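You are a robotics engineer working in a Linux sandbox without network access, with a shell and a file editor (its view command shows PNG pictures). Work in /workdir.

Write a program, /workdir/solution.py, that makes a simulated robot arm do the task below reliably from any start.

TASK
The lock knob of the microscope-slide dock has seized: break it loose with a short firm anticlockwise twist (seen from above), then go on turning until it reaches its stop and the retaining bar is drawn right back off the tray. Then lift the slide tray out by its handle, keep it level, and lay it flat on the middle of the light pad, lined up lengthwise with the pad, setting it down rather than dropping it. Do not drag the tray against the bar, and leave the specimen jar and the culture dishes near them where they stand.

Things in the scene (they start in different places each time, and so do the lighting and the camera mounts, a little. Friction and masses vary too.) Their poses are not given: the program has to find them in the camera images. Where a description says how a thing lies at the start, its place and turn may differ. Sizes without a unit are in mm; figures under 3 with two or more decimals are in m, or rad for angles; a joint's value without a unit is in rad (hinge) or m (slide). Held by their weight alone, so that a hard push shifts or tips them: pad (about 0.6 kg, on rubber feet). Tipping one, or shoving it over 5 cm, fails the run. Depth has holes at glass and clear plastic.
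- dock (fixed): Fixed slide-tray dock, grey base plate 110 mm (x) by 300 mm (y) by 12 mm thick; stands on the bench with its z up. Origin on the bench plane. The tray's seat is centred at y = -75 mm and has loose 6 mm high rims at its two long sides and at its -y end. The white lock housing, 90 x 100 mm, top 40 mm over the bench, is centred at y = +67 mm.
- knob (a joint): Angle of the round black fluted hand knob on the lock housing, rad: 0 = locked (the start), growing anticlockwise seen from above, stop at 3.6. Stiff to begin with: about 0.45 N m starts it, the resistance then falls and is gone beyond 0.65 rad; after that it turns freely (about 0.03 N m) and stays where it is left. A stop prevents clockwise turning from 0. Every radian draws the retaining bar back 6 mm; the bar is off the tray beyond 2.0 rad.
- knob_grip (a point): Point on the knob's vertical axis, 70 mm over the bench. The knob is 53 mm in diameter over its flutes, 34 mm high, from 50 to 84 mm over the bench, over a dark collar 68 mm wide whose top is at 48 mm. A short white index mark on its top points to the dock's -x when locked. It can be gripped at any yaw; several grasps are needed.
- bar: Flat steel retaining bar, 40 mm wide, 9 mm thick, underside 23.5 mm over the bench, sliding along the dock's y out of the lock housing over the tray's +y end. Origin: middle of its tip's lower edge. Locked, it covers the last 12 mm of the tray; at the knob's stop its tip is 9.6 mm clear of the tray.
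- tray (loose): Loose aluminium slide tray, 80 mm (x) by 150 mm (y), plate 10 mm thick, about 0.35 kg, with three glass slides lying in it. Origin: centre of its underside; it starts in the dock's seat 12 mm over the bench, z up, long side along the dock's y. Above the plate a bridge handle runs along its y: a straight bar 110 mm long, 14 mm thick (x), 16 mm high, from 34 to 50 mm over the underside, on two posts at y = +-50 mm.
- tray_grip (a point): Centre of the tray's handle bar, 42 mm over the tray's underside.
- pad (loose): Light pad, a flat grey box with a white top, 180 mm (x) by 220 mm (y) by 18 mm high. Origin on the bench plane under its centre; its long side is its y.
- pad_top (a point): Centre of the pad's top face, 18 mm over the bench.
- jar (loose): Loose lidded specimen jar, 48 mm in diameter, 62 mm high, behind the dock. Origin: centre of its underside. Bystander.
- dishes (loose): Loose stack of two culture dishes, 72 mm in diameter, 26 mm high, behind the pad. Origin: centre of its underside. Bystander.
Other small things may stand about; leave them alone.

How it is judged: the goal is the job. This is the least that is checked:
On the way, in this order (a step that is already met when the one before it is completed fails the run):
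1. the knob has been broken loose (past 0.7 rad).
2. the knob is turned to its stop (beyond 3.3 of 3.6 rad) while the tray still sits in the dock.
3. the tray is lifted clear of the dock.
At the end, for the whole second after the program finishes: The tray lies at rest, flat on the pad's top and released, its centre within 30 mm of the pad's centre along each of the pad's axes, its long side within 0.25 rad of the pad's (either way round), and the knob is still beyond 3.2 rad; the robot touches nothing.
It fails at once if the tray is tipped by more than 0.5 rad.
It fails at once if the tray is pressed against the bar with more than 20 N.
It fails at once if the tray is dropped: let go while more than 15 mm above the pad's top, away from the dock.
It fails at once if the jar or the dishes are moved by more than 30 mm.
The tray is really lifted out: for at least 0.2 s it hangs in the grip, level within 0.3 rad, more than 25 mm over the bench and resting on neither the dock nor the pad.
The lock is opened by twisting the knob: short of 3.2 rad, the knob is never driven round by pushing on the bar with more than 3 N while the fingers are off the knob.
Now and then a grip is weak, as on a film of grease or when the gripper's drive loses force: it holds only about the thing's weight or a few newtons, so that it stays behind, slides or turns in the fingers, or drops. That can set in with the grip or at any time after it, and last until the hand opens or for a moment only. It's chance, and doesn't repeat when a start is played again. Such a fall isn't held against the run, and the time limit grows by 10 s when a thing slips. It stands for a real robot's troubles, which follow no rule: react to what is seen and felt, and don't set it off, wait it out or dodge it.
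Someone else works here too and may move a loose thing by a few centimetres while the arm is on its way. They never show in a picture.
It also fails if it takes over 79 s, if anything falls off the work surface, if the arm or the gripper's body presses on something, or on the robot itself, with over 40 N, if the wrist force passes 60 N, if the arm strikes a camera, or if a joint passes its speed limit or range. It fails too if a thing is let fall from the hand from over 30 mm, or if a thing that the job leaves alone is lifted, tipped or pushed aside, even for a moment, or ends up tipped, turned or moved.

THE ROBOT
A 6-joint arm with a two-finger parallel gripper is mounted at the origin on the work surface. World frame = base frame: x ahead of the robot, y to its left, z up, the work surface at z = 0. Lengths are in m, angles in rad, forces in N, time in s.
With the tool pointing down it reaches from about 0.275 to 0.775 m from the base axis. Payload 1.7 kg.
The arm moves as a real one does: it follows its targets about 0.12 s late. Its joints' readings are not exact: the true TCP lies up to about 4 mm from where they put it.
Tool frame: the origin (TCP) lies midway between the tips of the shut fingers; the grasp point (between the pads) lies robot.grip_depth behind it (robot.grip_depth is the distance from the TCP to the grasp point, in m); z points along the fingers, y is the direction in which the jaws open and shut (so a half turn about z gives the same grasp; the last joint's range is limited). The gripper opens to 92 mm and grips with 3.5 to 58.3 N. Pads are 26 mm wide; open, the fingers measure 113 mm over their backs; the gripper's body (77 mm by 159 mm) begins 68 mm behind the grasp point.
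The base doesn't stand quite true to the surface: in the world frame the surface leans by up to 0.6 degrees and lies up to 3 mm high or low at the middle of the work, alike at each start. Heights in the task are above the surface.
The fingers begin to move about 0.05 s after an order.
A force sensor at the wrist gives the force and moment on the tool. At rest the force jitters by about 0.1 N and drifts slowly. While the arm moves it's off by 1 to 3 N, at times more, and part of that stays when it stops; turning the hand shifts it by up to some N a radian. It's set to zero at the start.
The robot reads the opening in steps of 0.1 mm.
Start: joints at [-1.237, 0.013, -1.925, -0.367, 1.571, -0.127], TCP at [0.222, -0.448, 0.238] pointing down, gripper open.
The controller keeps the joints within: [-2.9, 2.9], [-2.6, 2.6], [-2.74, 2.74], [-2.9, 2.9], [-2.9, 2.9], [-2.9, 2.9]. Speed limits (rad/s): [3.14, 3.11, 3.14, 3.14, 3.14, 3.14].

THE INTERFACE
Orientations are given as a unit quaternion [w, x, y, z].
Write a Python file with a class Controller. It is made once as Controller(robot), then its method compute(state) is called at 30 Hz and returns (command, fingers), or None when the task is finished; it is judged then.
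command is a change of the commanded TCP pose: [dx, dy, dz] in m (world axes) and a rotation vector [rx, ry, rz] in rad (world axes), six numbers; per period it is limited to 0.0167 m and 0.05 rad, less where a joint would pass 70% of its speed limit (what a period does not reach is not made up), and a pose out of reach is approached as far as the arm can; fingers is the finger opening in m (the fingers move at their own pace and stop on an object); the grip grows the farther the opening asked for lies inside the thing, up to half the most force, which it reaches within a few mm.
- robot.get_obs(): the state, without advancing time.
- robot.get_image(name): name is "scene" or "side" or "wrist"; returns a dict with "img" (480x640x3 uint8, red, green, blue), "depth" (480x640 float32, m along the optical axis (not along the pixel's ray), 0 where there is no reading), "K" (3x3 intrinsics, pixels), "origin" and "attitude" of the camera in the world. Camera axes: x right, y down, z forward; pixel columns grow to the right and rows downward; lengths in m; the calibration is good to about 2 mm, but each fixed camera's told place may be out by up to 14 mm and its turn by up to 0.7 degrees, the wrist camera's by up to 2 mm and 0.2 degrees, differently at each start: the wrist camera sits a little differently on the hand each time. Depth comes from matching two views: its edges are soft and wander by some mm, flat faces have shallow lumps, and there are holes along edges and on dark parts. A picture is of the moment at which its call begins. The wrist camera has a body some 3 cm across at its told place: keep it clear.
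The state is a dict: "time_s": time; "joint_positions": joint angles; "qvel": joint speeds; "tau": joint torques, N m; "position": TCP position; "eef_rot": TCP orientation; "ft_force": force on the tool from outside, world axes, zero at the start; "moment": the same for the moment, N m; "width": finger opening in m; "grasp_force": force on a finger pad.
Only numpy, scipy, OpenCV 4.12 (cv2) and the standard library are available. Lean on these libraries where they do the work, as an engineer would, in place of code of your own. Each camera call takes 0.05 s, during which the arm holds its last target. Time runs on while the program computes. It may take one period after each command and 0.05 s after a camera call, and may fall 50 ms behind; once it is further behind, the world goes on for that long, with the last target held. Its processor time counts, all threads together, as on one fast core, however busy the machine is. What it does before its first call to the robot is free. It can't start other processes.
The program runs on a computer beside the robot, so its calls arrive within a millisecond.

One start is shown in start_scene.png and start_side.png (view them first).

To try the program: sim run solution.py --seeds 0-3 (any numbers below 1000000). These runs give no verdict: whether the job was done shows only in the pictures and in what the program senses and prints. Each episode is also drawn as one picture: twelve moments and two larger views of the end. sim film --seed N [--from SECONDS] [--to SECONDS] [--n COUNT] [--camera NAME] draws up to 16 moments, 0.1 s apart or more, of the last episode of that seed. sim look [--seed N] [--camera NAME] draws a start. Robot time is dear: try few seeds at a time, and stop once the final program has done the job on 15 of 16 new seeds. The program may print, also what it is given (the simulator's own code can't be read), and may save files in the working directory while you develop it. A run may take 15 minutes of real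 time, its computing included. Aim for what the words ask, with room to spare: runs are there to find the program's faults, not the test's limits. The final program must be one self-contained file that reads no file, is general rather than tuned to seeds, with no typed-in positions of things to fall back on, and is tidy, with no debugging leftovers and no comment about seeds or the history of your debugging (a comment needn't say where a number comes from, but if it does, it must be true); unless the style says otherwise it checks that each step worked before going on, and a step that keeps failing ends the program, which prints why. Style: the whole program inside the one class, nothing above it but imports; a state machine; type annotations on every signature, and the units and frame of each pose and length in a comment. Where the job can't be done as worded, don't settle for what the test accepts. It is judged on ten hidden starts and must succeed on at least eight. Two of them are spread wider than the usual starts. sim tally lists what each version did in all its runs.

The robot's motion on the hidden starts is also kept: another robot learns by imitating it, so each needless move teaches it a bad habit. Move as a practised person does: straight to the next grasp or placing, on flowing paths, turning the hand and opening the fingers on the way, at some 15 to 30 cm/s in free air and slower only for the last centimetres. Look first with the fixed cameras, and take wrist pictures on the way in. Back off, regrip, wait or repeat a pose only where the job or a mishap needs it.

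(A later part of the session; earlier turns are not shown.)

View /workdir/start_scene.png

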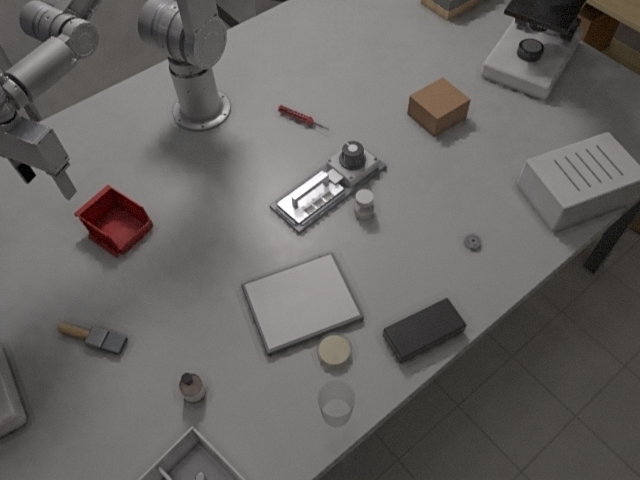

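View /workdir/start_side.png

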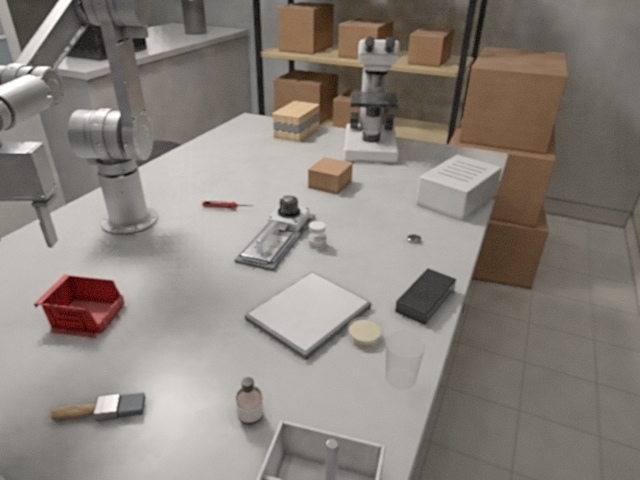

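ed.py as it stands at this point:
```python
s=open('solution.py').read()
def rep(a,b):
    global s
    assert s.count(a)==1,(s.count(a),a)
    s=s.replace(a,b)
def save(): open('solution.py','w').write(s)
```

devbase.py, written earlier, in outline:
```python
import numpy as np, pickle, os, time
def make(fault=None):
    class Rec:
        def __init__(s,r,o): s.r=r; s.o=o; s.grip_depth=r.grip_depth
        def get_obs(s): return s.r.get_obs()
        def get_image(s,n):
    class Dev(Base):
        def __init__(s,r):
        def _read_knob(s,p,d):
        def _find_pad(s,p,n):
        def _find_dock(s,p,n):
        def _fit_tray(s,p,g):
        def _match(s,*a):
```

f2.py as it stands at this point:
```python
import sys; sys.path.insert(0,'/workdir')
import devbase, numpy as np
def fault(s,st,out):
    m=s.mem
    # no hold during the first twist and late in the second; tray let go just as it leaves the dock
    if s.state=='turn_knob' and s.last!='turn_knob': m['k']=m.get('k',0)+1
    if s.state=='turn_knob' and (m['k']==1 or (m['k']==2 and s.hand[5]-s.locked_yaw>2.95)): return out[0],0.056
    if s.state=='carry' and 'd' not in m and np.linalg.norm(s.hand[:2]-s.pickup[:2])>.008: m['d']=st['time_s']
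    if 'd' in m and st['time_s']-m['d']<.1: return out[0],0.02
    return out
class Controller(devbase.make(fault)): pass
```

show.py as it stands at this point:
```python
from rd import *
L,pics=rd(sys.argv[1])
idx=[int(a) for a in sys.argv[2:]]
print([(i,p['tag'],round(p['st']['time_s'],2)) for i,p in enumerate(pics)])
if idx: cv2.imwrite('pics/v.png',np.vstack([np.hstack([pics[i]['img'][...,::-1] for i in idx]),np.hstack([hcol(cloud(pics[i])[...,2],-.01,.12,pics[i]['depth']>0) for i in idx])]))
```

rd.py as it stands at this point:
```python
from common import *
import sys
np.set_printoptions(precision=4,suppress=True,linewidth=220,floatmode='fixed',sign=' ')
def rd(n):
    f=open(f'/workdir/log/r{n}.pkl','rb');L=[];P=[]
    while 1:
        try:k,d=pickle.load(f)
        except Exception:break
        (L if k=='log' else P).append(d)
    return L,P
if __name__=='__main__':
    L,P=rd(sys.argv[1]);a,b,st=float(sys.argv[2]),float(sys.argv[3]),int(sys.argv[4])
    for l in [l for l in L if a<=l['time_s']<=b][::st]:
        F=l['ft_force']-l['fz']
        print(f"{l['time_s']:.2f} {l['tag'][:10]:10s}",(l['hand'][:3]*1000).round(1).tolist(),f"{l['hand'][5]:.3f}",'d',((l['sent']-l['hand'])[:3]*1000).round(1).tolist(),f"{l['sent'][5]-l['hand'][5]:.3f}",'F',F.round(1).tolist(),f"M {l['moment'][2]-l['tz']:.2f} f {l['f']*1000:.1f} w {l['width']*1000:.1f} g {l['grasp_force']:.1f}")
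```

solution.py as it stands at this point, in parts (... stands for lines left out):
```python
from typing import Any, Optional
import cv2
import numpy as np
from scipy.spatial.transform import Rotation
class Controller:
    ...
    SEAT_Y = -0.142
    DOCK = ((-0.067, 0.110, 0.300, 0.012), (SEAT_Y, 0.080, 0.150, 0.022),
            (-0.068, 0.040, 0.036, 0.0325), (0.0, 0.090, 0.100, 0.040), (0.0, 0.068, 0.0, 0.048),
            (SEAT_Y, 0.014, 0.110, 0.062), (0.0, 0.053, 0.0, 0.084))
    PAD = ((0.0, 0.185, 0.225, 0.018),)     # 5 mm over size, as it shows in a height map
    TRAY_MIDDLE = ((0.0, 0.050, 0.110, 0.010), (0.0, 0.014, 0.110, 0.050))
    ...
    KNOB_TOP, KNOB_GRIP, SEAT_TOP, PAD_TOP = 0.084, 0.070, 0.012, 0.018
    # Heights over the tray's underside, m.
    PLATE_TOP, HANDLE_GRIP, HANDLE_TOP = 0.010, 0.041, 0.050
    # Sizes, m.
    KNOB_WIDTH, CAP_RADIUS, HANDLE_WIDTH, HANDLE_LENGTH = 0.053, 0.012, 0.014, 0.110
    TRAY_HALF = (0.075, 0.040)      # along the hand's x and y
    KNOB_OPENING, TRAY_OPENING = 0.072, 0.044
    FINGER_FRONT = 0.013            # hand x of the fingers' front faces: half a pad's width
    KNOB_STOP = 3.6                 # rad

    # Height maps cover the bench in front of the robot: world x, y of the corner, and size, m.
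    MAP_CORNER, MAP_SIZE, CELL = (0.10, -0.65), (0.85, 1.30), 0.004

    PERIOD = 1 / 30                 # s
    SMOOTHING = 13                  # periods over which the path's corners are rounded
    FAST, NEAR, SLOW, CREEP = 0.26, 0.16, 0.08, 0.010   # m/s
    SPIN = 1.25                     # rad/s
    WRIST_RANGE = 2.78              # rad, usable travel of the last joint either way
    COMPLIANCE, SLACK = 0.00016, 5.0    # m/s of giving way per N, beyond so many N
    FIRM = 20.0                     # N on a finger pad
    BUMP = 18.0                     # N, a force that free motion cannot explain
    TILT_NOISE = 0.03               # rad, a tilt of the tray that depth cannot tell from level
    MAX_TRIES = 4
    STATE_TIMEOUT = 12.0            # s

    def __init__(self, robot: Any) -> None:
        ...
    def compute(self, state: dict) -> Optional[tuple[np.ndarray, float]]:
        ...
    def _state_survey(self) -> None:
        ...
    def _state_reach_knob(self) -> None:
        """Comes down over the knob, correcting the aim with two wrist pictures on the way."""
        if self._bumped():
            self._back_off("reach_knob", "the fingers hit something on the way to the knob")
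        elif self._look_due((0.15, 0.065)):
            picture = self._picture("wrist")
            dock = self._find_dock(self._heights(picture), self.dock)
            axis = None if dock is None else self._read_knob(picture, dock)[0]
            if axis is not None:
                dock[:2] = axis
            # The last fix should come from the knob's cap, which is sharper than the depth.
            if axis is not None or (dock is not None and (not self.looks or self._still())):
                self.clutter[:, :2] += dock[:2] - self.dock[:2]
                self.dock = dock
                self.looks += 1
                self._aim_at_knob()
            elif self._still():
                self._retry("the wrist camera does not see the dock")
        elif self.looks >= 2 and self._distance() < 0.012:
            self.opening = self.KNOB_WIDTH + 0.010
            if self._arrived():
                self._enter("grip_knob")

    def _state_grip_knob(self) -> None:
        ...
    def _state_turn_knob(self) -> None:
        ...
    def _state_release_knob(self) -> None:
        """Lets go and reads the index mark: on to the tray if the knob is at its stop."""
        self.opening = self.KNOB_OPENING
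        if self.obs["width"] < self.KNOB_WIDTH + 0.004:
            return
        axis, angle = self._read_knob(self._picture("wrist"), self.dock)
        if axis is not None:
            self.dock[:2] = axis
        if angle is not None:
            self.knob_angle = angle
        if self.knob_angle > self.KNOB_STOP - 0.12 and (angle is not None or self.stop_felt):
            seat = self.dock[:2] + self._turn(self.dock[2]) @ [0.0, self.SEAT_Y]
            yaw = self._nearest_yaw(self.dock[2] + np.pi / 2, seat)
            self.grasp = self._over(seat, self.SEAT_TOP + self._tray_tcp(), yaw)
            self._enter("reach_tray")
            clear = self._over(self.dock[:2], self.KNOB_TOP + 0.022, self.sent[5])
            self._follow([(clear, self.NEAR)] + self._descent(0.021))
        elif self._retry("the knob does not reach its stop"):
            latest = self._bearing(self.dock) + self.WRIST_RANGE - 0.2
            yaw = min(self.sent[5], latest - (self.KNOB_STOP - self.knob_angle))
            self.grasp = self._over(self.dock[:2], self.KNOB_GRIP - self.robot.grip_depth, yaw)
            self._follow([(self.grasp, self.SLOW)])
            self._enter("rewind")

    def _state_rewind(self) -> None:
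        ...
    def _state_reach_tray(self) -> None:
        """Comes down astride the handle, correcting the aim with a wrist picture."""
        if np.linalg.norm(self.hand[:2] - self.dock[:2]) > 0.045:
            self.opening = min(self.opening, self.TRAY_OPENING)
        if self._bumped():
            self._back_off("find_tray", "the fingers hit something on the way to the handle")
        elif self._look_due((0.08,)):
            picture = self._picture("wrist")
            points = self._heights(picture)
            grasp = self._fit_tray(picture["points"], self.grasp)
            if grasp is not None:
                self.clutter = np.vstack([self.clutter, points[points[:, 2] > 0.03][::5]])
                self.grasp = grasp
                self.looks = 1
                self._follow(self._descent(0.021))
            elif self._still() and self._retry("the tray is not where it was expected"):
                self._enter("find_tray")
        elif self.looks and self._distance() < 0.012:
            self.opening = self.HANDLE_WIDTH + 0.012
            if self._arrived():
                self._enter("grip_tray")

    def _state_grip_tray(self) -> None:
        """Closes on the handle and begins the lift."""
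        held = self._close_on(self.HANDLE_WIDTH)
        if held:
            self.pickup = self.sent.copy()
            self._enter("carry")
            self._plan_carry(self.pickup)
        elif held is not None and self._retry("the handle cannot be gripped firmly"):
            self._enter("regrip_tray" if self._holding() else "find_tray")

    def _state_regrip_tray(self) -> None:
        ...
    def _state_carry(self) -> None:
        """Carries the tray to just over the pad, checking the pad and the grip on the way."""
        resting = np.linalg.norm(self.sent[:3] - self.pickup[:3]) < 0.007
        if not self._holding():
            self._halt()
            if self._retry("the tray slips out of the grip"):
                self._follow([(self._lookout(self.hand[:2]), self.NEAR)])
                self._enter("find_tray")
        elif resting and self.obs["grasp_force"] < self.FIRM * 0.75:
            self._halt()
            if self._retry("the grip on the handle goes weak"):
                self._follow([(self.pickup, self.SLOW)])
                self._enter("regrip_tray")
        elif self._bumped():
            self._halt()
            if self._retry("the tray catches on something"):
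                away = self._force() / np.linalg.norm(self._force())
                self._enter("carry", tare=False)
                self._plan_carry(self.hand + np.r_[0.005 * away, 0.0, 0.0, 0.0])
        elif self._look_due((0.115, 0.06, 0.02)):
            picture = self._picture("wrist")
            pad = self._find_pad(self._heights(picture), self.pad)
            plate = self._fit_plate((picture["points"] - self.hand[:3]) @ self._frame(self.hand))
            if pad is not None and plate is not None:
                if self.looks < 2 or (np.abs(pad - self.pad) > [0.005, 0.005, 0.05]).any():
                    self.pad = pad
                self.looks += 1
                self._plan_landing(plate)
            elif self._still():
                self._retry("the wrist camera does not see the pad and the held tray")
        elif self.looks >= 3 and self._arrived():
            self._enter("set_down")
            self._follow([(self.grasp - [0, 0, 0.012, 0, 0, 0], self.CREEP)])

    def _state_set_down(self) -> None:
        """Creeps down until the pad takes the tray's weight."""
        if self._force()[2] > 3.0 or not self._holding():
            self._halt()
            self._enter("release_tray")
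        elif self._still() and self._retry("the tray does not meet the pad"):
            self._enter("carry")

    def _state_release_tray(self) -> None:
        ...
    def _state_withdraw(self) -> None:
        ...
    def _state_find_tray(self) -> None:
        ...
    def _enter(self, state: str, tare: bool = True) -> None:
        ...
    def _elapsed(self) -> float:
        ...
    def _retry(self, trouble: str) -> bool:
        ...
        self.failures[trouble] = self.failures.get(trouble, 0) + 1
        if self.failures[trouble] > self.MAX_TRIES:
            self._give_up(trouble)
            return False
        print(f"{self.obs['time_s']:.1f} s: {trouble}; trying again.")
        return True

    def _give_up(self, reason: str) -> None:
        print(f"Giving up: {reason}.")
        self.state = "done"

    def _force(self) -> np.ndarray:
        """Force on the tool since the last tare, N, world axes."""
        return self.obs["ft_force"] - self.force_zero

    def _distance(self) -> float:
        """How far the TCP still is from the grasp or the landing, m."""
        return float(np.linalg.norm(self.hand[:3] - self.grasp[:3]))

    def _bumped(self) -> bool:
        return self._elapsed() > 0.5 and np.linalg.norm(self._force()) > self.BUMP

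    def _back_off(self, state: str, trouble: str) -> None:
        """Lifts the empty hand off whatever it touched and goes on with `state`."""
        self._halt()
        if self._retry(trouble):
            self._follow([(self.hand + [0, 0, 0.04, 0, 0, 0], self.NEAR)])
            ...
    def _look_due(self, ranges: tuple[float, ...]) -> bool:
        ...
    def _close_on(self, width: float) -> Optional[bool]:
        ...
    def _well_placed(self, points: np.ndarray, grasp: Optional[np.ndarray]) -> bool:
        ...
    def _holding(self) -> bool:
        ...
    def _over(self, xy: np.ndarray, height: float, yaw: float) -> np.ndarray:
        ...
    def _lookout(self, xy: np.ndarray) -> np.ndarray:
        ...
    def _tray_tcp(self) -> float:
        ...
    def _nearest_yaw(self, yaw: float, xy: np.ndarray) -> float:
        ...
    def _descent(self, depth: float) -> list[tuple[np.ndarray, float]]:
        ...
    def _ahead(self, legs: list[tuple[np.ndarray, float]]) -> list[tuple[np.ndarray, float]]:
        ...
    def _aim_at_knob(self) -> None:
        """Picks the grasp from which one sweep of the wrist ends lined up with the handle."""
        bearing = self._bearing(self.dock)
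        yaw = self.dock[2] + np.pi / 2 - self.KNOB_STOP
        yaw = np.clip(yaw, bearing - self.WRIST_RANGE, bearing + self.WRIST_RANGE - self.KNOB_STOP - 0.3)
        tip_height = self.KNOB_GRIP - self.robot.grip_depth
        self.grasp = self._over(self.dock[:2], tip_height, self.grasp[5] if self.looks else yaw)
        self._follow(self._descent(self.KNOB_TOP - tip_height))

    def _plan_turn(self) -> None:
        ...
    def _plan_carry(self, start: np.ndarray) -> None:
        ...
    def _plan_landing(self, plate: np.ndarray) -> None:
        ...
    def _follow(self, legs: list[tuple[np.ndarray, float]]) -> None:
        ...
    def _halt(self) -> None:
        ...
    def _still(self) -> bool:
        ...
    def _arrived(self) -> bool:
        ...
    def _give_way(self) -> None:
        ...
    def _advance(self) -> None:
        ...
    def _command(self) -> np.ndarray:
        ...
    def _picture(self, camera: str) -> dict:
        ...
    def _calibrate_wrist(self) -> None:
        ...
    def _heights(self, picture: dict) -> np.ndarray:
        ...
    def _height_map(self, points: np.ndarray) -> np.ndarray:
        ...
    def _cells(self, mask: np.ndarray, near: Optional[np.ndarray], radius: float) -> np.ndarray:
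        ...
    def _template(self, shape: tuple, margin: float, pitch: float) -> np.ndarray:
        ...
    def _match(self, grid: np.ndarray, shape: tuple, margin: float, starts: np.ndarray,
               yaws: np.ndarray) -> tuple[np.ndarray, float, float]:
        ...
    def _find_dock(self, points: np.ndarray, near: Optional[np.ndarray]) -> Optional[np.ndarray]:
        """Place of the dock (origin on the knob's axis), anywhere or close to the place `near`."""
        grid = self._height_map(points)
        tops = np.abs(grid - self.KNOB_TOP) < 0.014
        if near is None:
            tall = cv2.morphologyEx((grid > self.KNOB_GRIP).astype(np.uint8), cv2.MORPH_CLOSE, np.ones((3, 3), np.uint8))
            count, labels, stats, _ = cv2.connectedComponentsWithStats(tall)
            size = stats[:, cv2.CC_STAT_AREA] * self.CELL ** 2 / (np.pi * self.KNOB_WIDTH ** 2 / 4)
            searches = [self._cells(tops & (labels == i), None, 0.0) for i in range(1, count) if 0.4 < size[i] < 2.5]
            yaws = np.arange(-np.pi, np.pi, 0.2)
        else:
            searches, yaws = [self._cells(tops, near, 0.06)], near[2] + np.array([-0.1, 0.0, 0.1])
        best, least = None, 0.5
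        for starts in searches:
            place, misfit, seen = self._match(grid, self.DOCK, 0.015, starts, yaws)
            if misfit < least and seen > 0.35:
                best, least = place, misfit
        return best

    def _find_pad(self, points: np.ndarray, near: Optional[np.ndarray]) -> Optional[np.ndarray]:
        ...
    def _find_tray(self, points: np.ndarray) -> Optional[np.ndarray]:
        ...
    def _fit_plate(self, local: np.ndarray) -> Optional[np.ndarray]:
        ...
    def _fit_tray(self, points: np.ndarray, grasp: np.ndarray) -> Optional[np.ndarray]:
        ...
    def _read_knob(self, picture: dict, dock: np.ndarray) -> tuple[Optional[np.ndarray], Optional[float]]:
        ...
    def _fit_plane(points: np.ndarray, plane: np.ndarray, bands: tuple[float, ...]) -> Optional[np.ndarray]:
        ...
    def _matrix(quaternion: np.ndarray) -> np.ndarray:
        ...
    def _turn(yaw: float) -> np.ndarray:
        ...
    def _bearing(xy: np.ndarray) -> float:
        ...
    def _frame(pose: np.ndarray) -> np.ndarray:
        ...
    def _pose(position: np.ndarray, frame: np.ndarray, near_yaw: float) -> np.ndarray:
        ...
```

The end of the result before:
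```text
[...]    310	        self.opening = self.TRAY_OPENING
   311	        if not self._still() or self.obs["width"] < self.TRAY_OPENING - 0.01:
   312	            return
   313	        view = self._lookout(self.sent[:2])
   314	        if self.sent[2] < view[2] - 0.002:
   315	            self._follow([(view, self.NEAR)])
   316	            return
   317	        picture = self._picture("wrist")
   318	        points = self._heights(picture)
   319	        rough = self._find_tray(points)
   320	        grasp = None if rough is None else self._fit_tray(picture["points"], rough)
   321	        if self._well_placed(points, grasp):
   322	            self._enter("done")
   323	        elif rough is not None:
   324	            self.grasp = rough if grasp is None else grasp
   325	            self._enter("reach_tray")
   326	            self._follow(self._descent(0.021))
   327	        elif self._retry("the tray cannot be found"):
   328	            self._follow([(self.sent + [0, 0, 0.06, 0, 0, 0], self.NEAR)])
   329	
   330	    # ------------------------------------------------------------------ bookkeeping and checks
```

```bash
cd /workdir; python3 - <<'E'
from ed import *
rep('''            self._enter("carry")
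            self._plan_carry(self.pickup)''','''            self._enter("carry", tare=False)
            self._plan_carry(self.pickup)''')
rep('''            tall = cv2.morphologyEx((grid > self.KNOB_GRIP).astype(np.uint8), cv2.MORPH_CLOSE, np.ones((3, 3), np.uint8))
''','''            tall = (grid > self.KNOB_GRIP).astype(np.uint8)
            tall = cv2.morphologyEx(tall, cv2.MORPH_CLOSE, np.ones((3, 3), np.uint8))
''')
rep('''        self._follow(self._descent(self.KNOB_TOP - tip_height))
''','''        legs = self._descent(self.KNOB_TOP - tip_height)
        line = np.linspace(self.trail[-1], legs[0][0], 21)[1:-1]
        closest = line[np.argmin(np.linalg.norm(line[:, :2], axis=1))]
        radius = np.linalg.norm(closest[:2])
        if not self.looks and radius < self.INNER_REACH:
            closest[:2] *= (self.INNER_REACH + 0.01) / radius
            legs.insert(0, (closest, self.FAST))
        self._follow(legs)
''')
rep('''        """Picks the grasp from which one sweep of the wrist ends lined up with the handle."""''','''        """Heads for the grasp from which one sweep of the wrist ends lined up with the handle.

        The way there bows outwards if a straight one would pass too near the robot's base.
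        """''')
rep('''    COMPLIANCE, SLACK = 0.00016, 5.0    # m/s of giving way per N, beyond so many N
''','''    INNER_REACH = 0.295             # m, least distance of the TCP from the base's axis
    SLACK = 5.0                     # N of contact force that the hand puts up with
    COMPLIANCE = 0.00016            # m/s of giving way per N beyond that
''')
rep('''    KNOB_STOP = 3.6 ''','''    HANDLE_DEPTH = 0.021            # fingertips below the handle's top when it is gripped
    KNOB_STOP = 3.6 ''')
import ed
ed.s=ed.s.replace("self._descent(0.021)","self._descent(self.HANDLE_DEPTH)")
save()
E
cat > f3.py <<'E'
import sys; sys.path.insert(0,'/workdir')
import devbase, numpy as np
def fault(s,st,out):
    m=s.mem
    # a weak grip reading as the first lift begins; the first placing aimed 35 mm and 0.2 rad off
    return out
B=devbase.make(fault)
class Controller(B):
    def compute(s,st):
        if s.state=='carry' and 'w' not in s.mem and s._elapsed()>.1:
            s.mem['w']=1; st=dict(st,grasp_force=8.)
        if s.state=='withdraw': s.mem['ok']=1
        return super().compute(st)
    def _find_pad(s,p,n):
        r=super()._find_pad(p,n)
        return r+[.025,.025,.2] if r is not None and s.state=='carry' and 'ok' not in s.mem else r
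E
sim run f2.py --seeds 7 | cut -c1-130; sim run f3.py --seeds 5 | cut -c1-130
```

```text
seed 7: ran (24.5 s)
  peaks (forces smoothed over 0.04 s; joint_speed as a share of its limit): {'wrist_N': 18.83, 'joint_speed': 0.41}
  printed:
    log 13
       0.00 dock [ 0.406  -0.08   -0.1816] [0.35 0.9 ]
       0.00 pad [0.6258 0.1736 0.2152] [0.18 1.  ]
    0.00 reach_knob [ 0.2223 -0.4475  0.2379  0.0012  0.0004 -1.1102]
       1.63 dock [ 0.4128 -0.0906 -0.1556] [0.2  0.78]
       1.63 knob [ 0.4148 -0.0858] 0.016 hand -1.93
       2.12 dock [ 0.414  -0.088  -0.1416] [0.21 0.8 ]
       2.12 knob [ 0.4152 -0.0856] 0.002 hand -2.183
    2.87 grip_knob [ 0.4152 -0.0856  0.0607 -0.0135 -0.0029 -2.2108]
    3.27 turn_knob [ 0.4151 -0.0856  0.0609 -0.0135 -0.0029 -2.2106]
       4.27 knob [ 0.4148 -0.0852] 0.002 hand 0.619
    4.27 release_knob [ 0.415  -0.0856  0.0609 -0.0135 -0.0029 -1.4744]
       4.45 knob [ 0.4148 -0.0852] 0.002 hand 0.108
    4.5 s: the knob does not reach its stop; trying again.
    4.45 rewind [ 0.415  -0.0855  0.0609 -0.0135 -0.0029 -1.4744]
    4.53 grip_knob [ 0.415  -0.0855  0.0609 -0.0135 -0.0029 -1.4744]
    4.97 turn_knob [ 0.4147 -0.0852  0.0608 -0.0135 -0.0029 -1.4741]
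       5.97 knob [ 0.4152 -0.086 ] 0.595 hand 0.623
    9.65 release_knob [ 0.4144 -0.0862  0.0617 -0.0135 -0.0029  2.2515]
       9.78 knob [ 0.4152 -0.086 ] 3.109 hand 3.7
    9.8 s: the knob does not reach its stop; trying again.
    9.78 rewind [ 0.4144 -0.0862  0.0617 -0.0135 -0.0029  2.2512]
    10.57 grip_knob [ 0.4152 -0.086   0.0607 -0.0135 -0.0029  1.8844]
    11.00 turn_knob [ 0.4152 -0.086   0.0608 -0.0135 -0.0029  1.8847]
    12.17 release_knob [ 0.4149 -0.086   0.061  -0.0135 -0.0029  2.4084]
       12.30 knob [ 0.4152 -0.0856] 3.597 hand 3.63
    12.30 reach_tray [ 0.4149 -0.086   0.061  -0.0135 -0.0029  2.4084]
       13.52 tray [ 0.3928 -0.2276  0.0454 -0.0183 -0.0003  1.4578] prior [ 0.3952 -0.2262  0.0456 -0.0135 -0.0029  1.4292]
    14.47 grip_tray [ 0.3928 -0.2276  0.0454 -0.0183 -0.0003  1.4578]
    14.83 carry [ 0.3928 -0.2276  0.0454 -0.0183 -0.0003  1.4578]
    16.1 s: the tray slips out of the grip; trying again.
    16.10 find_tray [ 0.4436 -0.1402  0.1409 -0.0183 -0.0003  1.5293]
       16.77 tray [ 0.4068 -0.2008  0.0625  0.1439 -0.0333  1.5735] prior [ 0.4086 -0.1962  0.065  -0.0177 -0.0001  1.5848]
    16.77 reach_tray [ 0.4274 -0.1692  0.1409 -0.0181 -0.0003  1.5294]
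       17.18 tray [ 0.4063 -0.202   0.0623  0.1445 -0.0346  1.5741] prior [ 0.4068 -0.2008  0.0625  0.1439 -0.0333  1.5735]
    18.13 grip_tray [ 0.4063 -0.202   0.0623  0.1445 -0.0346  1.5741]
    18.50 carry [ 0.4063 -0.202   0.0623  0.1445 -0.0346  1.5741]
       20.67 pad [0.6342 0.1682 0.1892] [0.09 0.67]
       20.98 pad [0.6342 0.1662 0.2012] [0.12 0.6 ]
       21.33 pad [0.6356 0.1662 0.2152] [0.11 0.53]
    21.75 set_down [ 0.6342  0.1662  0.0498 -0.0131 -0.0038  1.772 ]
    22.25 release_tray [ 0.6342  0.1662  0.0468 -0.0131 -0.0038  1.772 ]
    22.42 withdraw [ 0.6342  0.1662  0.0468 -0.0131 -0.0038  1.772 ]
       23.15 tray [ 0.6353  0.1667  0.0473 -0.0131 -0.0038  1.7744] prior [ 0.6342  0.1662  0.0468 -0.0131 -0.0038  1.772 ]
       23.15 pad [0.6342 0.1654 0.2152] [0.12 0.58]
    23.15 done [ 0.6342  0.1662  0.1067 -0.0131 -0.0038  1.772 ]
seed 7 drawn, picture: /workdir/pics/film_27_7.png
1 run
seed 5: ran (21.32 s)
  peaks (forces smoothed over 0.04 s; joint_speed as a share of its limit): {'wrist_N': 13.76, 'joint_speed': 0.4}
  printed:
    log 14
       0.00 dock [ 0.5782 -0.2252 -0.1296] [0.36 0.94]
       0.00 pad [ 0.5608  0.1266 -0.2608] [0.2 1. ]
    0.00 reach_knob [ 0.2223 -0.4476  0.2379  0.0012  0.0004 -1.1101]
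       1.67 dock [ 0.5778 -0.2254 -0.0976] [0.24 0.79]
       1.67 knob None -0.374 hand -1.897
       2.15 dock [ 0.582  -0.22   -0.1116] [0.21 0.8 ]
       2.15 knob [ 0.582  -0.2188] 0.024 hand -2.134
    2.87 grip_knob [ 0.582  -0.2188  0.0603 -0.0158 -0.0014 -2.1588]
    3.27 turn_knob [ 0.582  -0.2188  0.0603 -0.0158 -0.0014 -2.1586]
       4.27 knob [ 0.5816 -0.2184] 0.653 hand 0.62
    7.28 release_knob [ 0.5817 -0.2211  0.0607 -0.0158 -0.0014  1.4557]
       7.42 knob [ 0.582  -0.2188] 3.602 hand 3.647
    7.42 reach_tray [ 0.5817 -0.2211  0.0607 -0.0158 -0.0014  1.4557]
       8.47 tray [ 0.5652 -0.3601  0.0448 -0.0166  0.0008  1.4468] prior [ 0.5662 -0.3599  0.0455 -0.0158 -0.0014  1.4592]
    9.32 grip_tray [ 0.5652 -0.3601  0.0448 -0.0166  0.0008  1.4468]
    9.68 carry [ 0.5652 -0.3601  0.0449 -0.0166  0.0008  1.4468]
    9.8 s: the grip on the handle goes weak; trying again.
    9.82 regrip_tray [ 0.5652 -0.3601  0.0457 -0.0166  0.0008  1.4468]
    10.02 grip_tray [ 0.5652 -0.3601  0.0452 -0.0166  0.0008  1.4468]
    10.42 carry [ 0.5652 -0.3601  0.0449 -0.0166  0.0008  1.4468]
       12.92 pad [ 0.5692  0.133  -0.2468] [0.1  0.52]
       13.40 pad [ 0.5696  0.1302 -0.2548] [0.12 0.53]
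       13.72 pad [ 0.57    0.13   -0.2628] [0.1  0.44]
    14.13 set_down [ 0.5946  0.1552  0.0482 -0.0109 -0.0031  1.516 ]
    14.67 release_tray [ 0.5946  0.1552  0.0448 -0.0109 -0.0031  1.516 ]
    14.83 withdraw [ 0.5946  0.1552  0.0449 -0.0109 -0.0031  1.516 ]
       15.60 tray [ 0.5958  0.1561  0.0463 -0.0107 -0.003   1.5133] prior [ 0.5946  0.1552  0.0448 -0.0109 -0.0031  1.516 ]
       15.60 pad [ 0.57    0.13   -0.2628] [0.1  0.54]
    15.6 s: the tray does not lie squarely on the middle of the pad; trying again.
    15.60 find_tray [ 0.5946  0.1552  0.1048 -0.0109 -0.0031  1.516 ]
       15.68 tray [ 0.5958  0.156   0.0463 -0.0106 -0.0031  1.5164] prior [ 0.5968  0.1496  0.0441 -0.0106 -0.0031  1.5188]
       15.68 pad [ 0.57    0.13   -0.2628] [0.1  0.54]
    15.68 reach_tray [ 0.5946  0.1552  0.1048 -0.0109 -0.0031  1.516 ]
       15.77 tray [ 0.5958  0.1562  0.0463 -0.011  -0.0031  1.5156] prior [ 0.5958  0.156   0.0463 -0.0106 -0.0031  1.5164]
    16.75 grip_tray [ 0.5958  0.1562  0.0463 -0.011  -0.0031  1.5156]
    17.12 carry [ 0.5958  0.1562  0.0463 -0.011  -0.0031  1.5156]
       17.15 pad [ 0.57    0.13   -0.2628] [0.11 0.44]
       17.37 pad [ 0.57    0.13   -0.2628] [0.11 0.44]
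       18.22 pad [ 0.57    0.13   -0.2628] [0.1  0.51]
    18.53 set_down [ 0.57    0.13    0.0481 -0.0111 -0.0031  1.308 ]
    19.03 release_tray [ 0.57    0.13    0.0451 -0.0111 -0.003   1.308 ]
    19.20 withdraw [ 0.57    0.13    0.0452 -0.0111 -0.003   1.308 ]
       19.97 tray [ 0.5713  0.1304  0.0465 -0.011  -0.003   1.3061] prior [ 0.57    0.13    0.0451 -0.0111 -0.003   1.308 ]
       19.97 pad [ 0.57    0.13   -0.2628] [0.12 0.57]
    19.97 done [ 0.57    0.13    0.1051 -0.0111 -0.003   1.308 ]
seed 5 drawn, picture: /workdir/pics/film_28_5.png
1 run
```

```bash
cd /workdir; python3 show.py 13 | tr ')' '\n' | grep -n tray; python3 show.py 13 9 10 11 >/dev/null; python3 rd.py 13 13.3 15.4 3
```

View /workdir/pics/v.png

```text
10:, (9, 'reach_tray', 13.52
11:, (10, 'find_tray', 16.77
12:, (11, 'reach_tray', 17.18
13.32 reach_tray [407.2, -147.5, 110.5] 1.971 d [-5.0, -28.1, -3.4] -0.194 F [0.9, -1.3, -2.4] M 0.00 f 44.0 w 70.9 g 0.0
13.42 reach_tray [404.5, -165.4, 110.1] 1.847 d [-4.9, -28.0, -3.2] -0.194 F [-1.4, -0.0, -1.1] M -0.00 f 44.0 w 52.0 g 0.0
13.52 reach_tray [402.0, -183.2, 109.9] 1.722 d [-4.8, -26.6, -4.5] -0.184 F [-1.6, 0.3, -1.4] M -0.00 f 44.0 w 45.0 g 0.0
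13.67 reach_tray [398.9, -203.7, 108.7] 1.581 d [-3.5, -17.4, -9.4] -0.117 F [-1.1, -0.1, -1.4] M 0.01 f 44.0 w 44.0 g 0.0
13.77 reach_tray [397.3, -214.4, 105.5] 1.508 d [-3.2, -11.3, -17.5] -0.063 F [-0.3, -0.1, -0.3] M -0.01 f 44.0 w 44.0 g 0.0
13.87 reach_tray [396.8, -222.4, 97.6] 1.467 d [-3.6, -4.4, -21.4] -0.014 F [-1.4, 0.9, -1.7] M -0.01 f 44.0 w 44.0 g 0.0
13.97 reach_tray [396.7, -225.9, 86.5] 1.459 d [-3.8, -1.2, -19.6] -0.001 F [-0.2, 1.1, -1.4] M 0.00 f 44.0 w 44.0 g 0.0
14.07 reach_tray [395.4, -226.2, 75.0] 1.460 d [-2.6, -1.1, -16.1] -0.003 F [-1.5, 0.7, -0.9] M 0.00 f 44.0 w 44.0 g 0.0
14.17 reach_tray [395.2, -226.4, 66.2] 1.462 d [-2.3, -1.1, -14.5] -0.004 F [-1.1, 0.9, 0.1] M 0.01 f 44.0 w 44.0 g 0.0
14.27 reach_tray [395.4, -226.7, 58.7] 1.463 d [-2.5, -0.8, -11.7] -0.005 F [-1.5, 1.2, -0.4] M 0.00 f 44.0 w 44.0 g 0.0
14.37 reach_tray [394.9, -226.9, 52.0] 1.462 d [-2.0, -0.6, -6.5] -0.004 F [-0.3, 1.5, -1.3] M 0.01 f 26.0 w 43.0 g 0.0
14.47 grip_tray  [393.8, -227.0, 47.6] 1.460 d [-0.9, -0.6, -2.2] -0.003 F [0.0, 0.0, 0.0] M 0.00 f 26.0 w 29.2 g 0.0
14.57 grip_tray  [393.4, -227.4, 46.5] 1.459 d [-0.6, -0.2, -1.2] -0.001 F [0.2, 0.3, 0.4] M -0.01 f 18.0 w 25.4 g 0.0
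14.67 grip_tray  [393.3, -227.8, 46.7] 1.459 d [-0.5, 0.3, -1.3] -0.001 F [-0.8, 0.3, 0.3] M -0.00 f 15.0 w 18.6 g 0.3
14.77 grip_tray  [393.2, -228.0, 46.6] 1.458 d [-0.4, 0.4, -1.3] -0.000 F [-0.8, 0.1, 1.0] M -0.01 f 12.0 w 15.4 g 0.3
14.87 carry      [393.1, -228.1, 46.6] 1.458 d [-0.3, 0.6, -1.1] 0.000 F [-6.0, 3.9, 9.8] M -0.54 f 5.0 w 14.2 g 29.1
14.97 carry      [393.1, -228.1, 46.6] 1.458 d [-0.2, 0.6, 0.4] 0.000 F [-5.9, 4.0, 9.9] M -0.54 f 5.0 w 14.2 g 29.1
15.07 carry      [393.0, -228.1, 46.6] 1.458 d [-0.2, 0.6, 5.5] 0.000 F [-5.0, 2.5, 8.5] M -0.53 f 5.0 w 14.2 g 29.1
15.17 carry      [391.4, -227.2, 47.0] 1.458 d [1.5, -0.4, 15.2] 0.000 F [0.7, 1.1, -5.3] M 0.02 f 5.0 w 13.8 g 28.9
15.27 carry      [390.3, -226.3, 53.4] 1.458 d [2.5, -1.3, 22.8] 0.000 F [0.7, -0.8, -4.2] M 0.05 f 5.0 w 13.8 g 28.9
15.37 carry      [389.5, -225.6, 64.9] 1.458 d [3.3, -1.9, 27.0] 0.000 F [0.9, -0.1, -3.9] M 0.00 f 5.0 w 14.0 g 28.9
```

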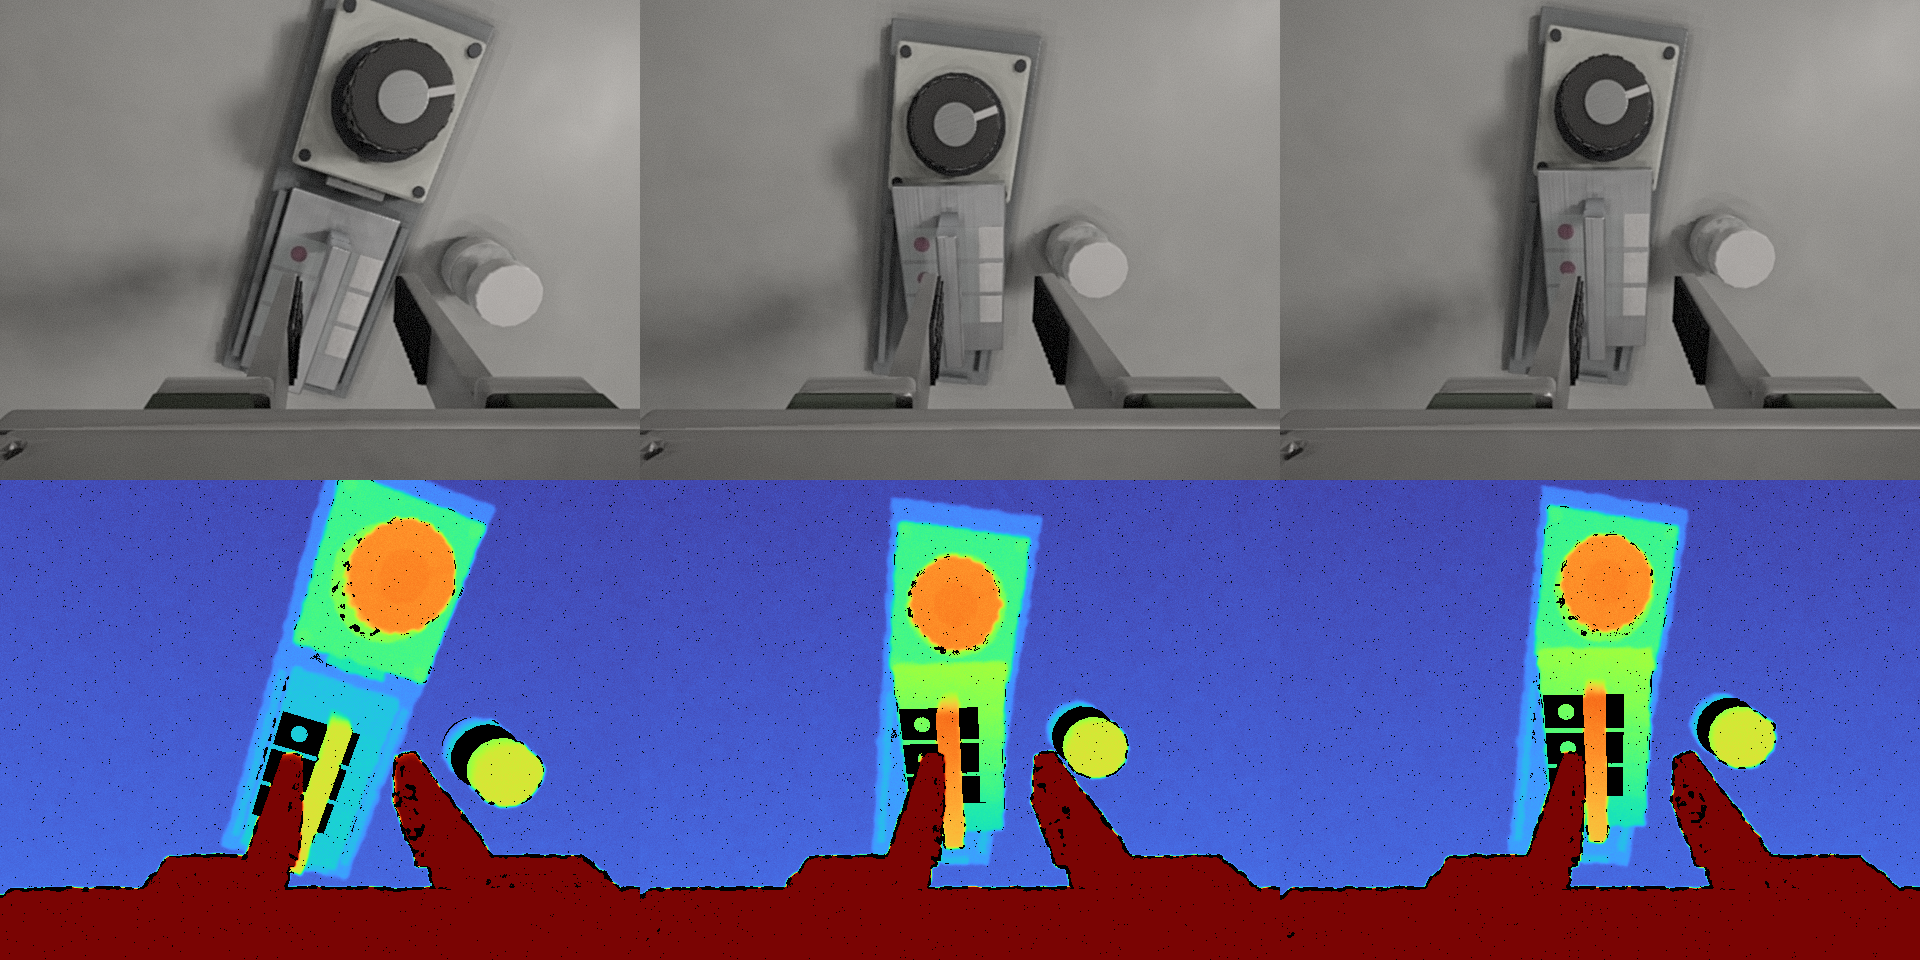

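```bash
cd /workdir; python3 - <<'E'
from ed import *
rep('''        elif self._look_due((0.08,)):''','''        elif lined_up and self._look_due((0.08,)):''')
rep('''        if self._bumped():
            self._back_off("find_tray"''','''        lined_up = abs(self.hand[5] - self.grasp[5]) < 0.12    # or a finger hides part of the handle
        if self._bumped():
            self._back_off("find_tray"''')
rep('''    def _give_up(self, reason: str) -> None:
''','''    def _give_up(self, reason: str) -> None:
        """Ends the program and says why."""
''')
rep('''    def _bumped(self) -> bool:
''','''    def _bumped(self) -> bool:
        """Whether the hand has run into something."""
''')
save()
E
sim run solution.py --seeds 100-107
```

```text
seed 100: ran (16.8 s, 0.05 s of it while the program computed)
  peaks (forces smoothed over 0.04 s; joint_speed as a share of its limit): {'wrist_N': 23.26, 'joint_speed': 0.39}
seed 101: ran (16.77 s)
  peaks (forces smoothed over 0.04 s; joint_speed as a share of its limit): {'wrist_N': 21.56, 'joint_speed': 0.39}
  printed:
    6.9 s: the knob does not reach its stop; trying again.
seed 102: ran (16.83 s)
  peaks (forces smoothed over 0.04 s; joint_speed as a share of its limit): {'wrist_N': 7.28, 'joint_speed': 0.39}
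seed 103: ran (16.48 s)
  peaks (forces smoothed over 0.04 s; joint_speed as a share of its limit): {'wrist_N': 24.36, 'joint_speed': 0.39}
seed 104: ran (16.22 s)
  peaks (forces smoothed over 0.04 s; joint_speed as a share of its limit): {'wrist_N': 12.26, 'joint_speed': 0.39}
seed 105: ran (17.05 s)
  peaks (forces smoothed over 0.04 s; joint_speed as a share of its limit): {'wrist_N': 23.08, 'joint_speed': 0.39}
seed 106: ran (15.52 s)
  peaks (forces smoothed over 0.04 s; joint_speed as a share of its limit): {'wrist_N': 17.47, 'joint_speed': 0.39}
seed 107: ran (16.13 s, 0.05 s of it while the program computed)
  peaks (forces smoothed over 0.04 s; joint_speed as a share of its limit): {'wrist_N': 20.84, 'joint_speed': 0.39}
seed 100 drawn, picture: /workdir/pics/film_36_100.png
seed 101 drawn, picture: /workdir/pics/film_36_101.png
seed 102 drawn, picture: /workdir/pics/film_36_102.png
seed 103 drawn, picture: /workdir/pics/film_36_103.png
seed 104 drawn, picture: /workdir/pics/film_36_104.png
seed 105 drawn, picture: /workdir/pics/film_36_105.png
seed 106 drawn, picture: /workdir/pics/film_36_106.png
seed 107 drawn, picture: /workdir/pics/film_36_107.png
8 run
```

```bash
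cd /workdir; cat > ends.py <<'E'
import cv2,sys,numpy as np
I=[cv2.resize(cv2.imread(f)[675:],None,fx=.8,fy=.8) for f in sys.argv[1:]]
cv2.imwrite('pics/v.png',np.vstack([np.hstack(I[i:i+2]) for i in range(0,len(I),2)]))
E
python3 ends.py pics/film_36_10?.png; sim film --seed 101 --from 2.5 --to 8.5 --n 16 --camera wrist
```

View /workdir/pics/v.png

```text
picture: /workdir/pics/part_2_101.png
```

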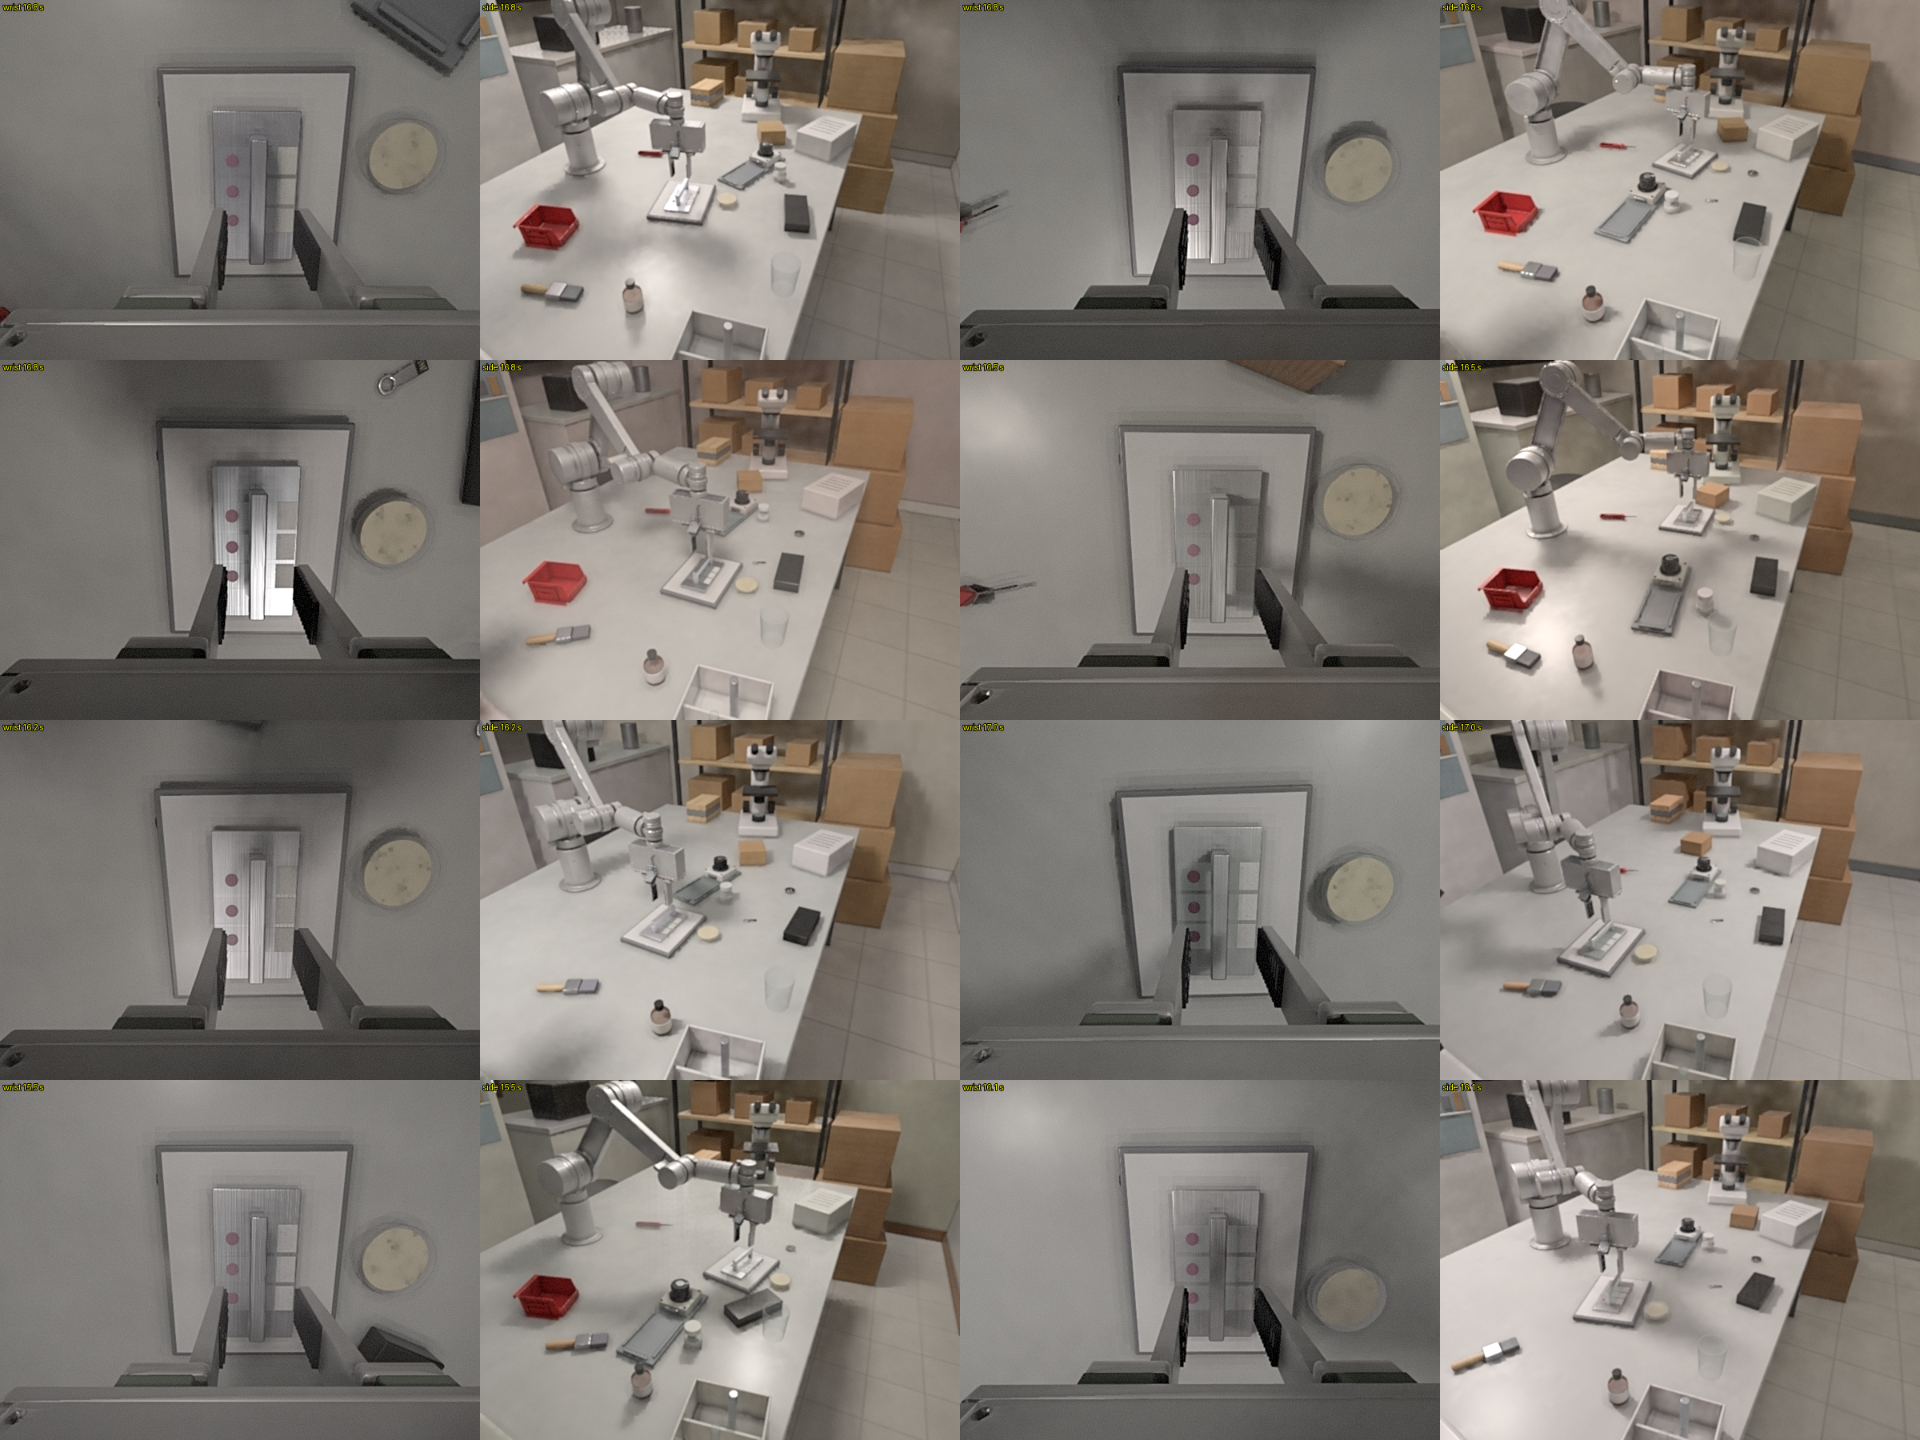

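View /workdir/pics/part_2_101.png

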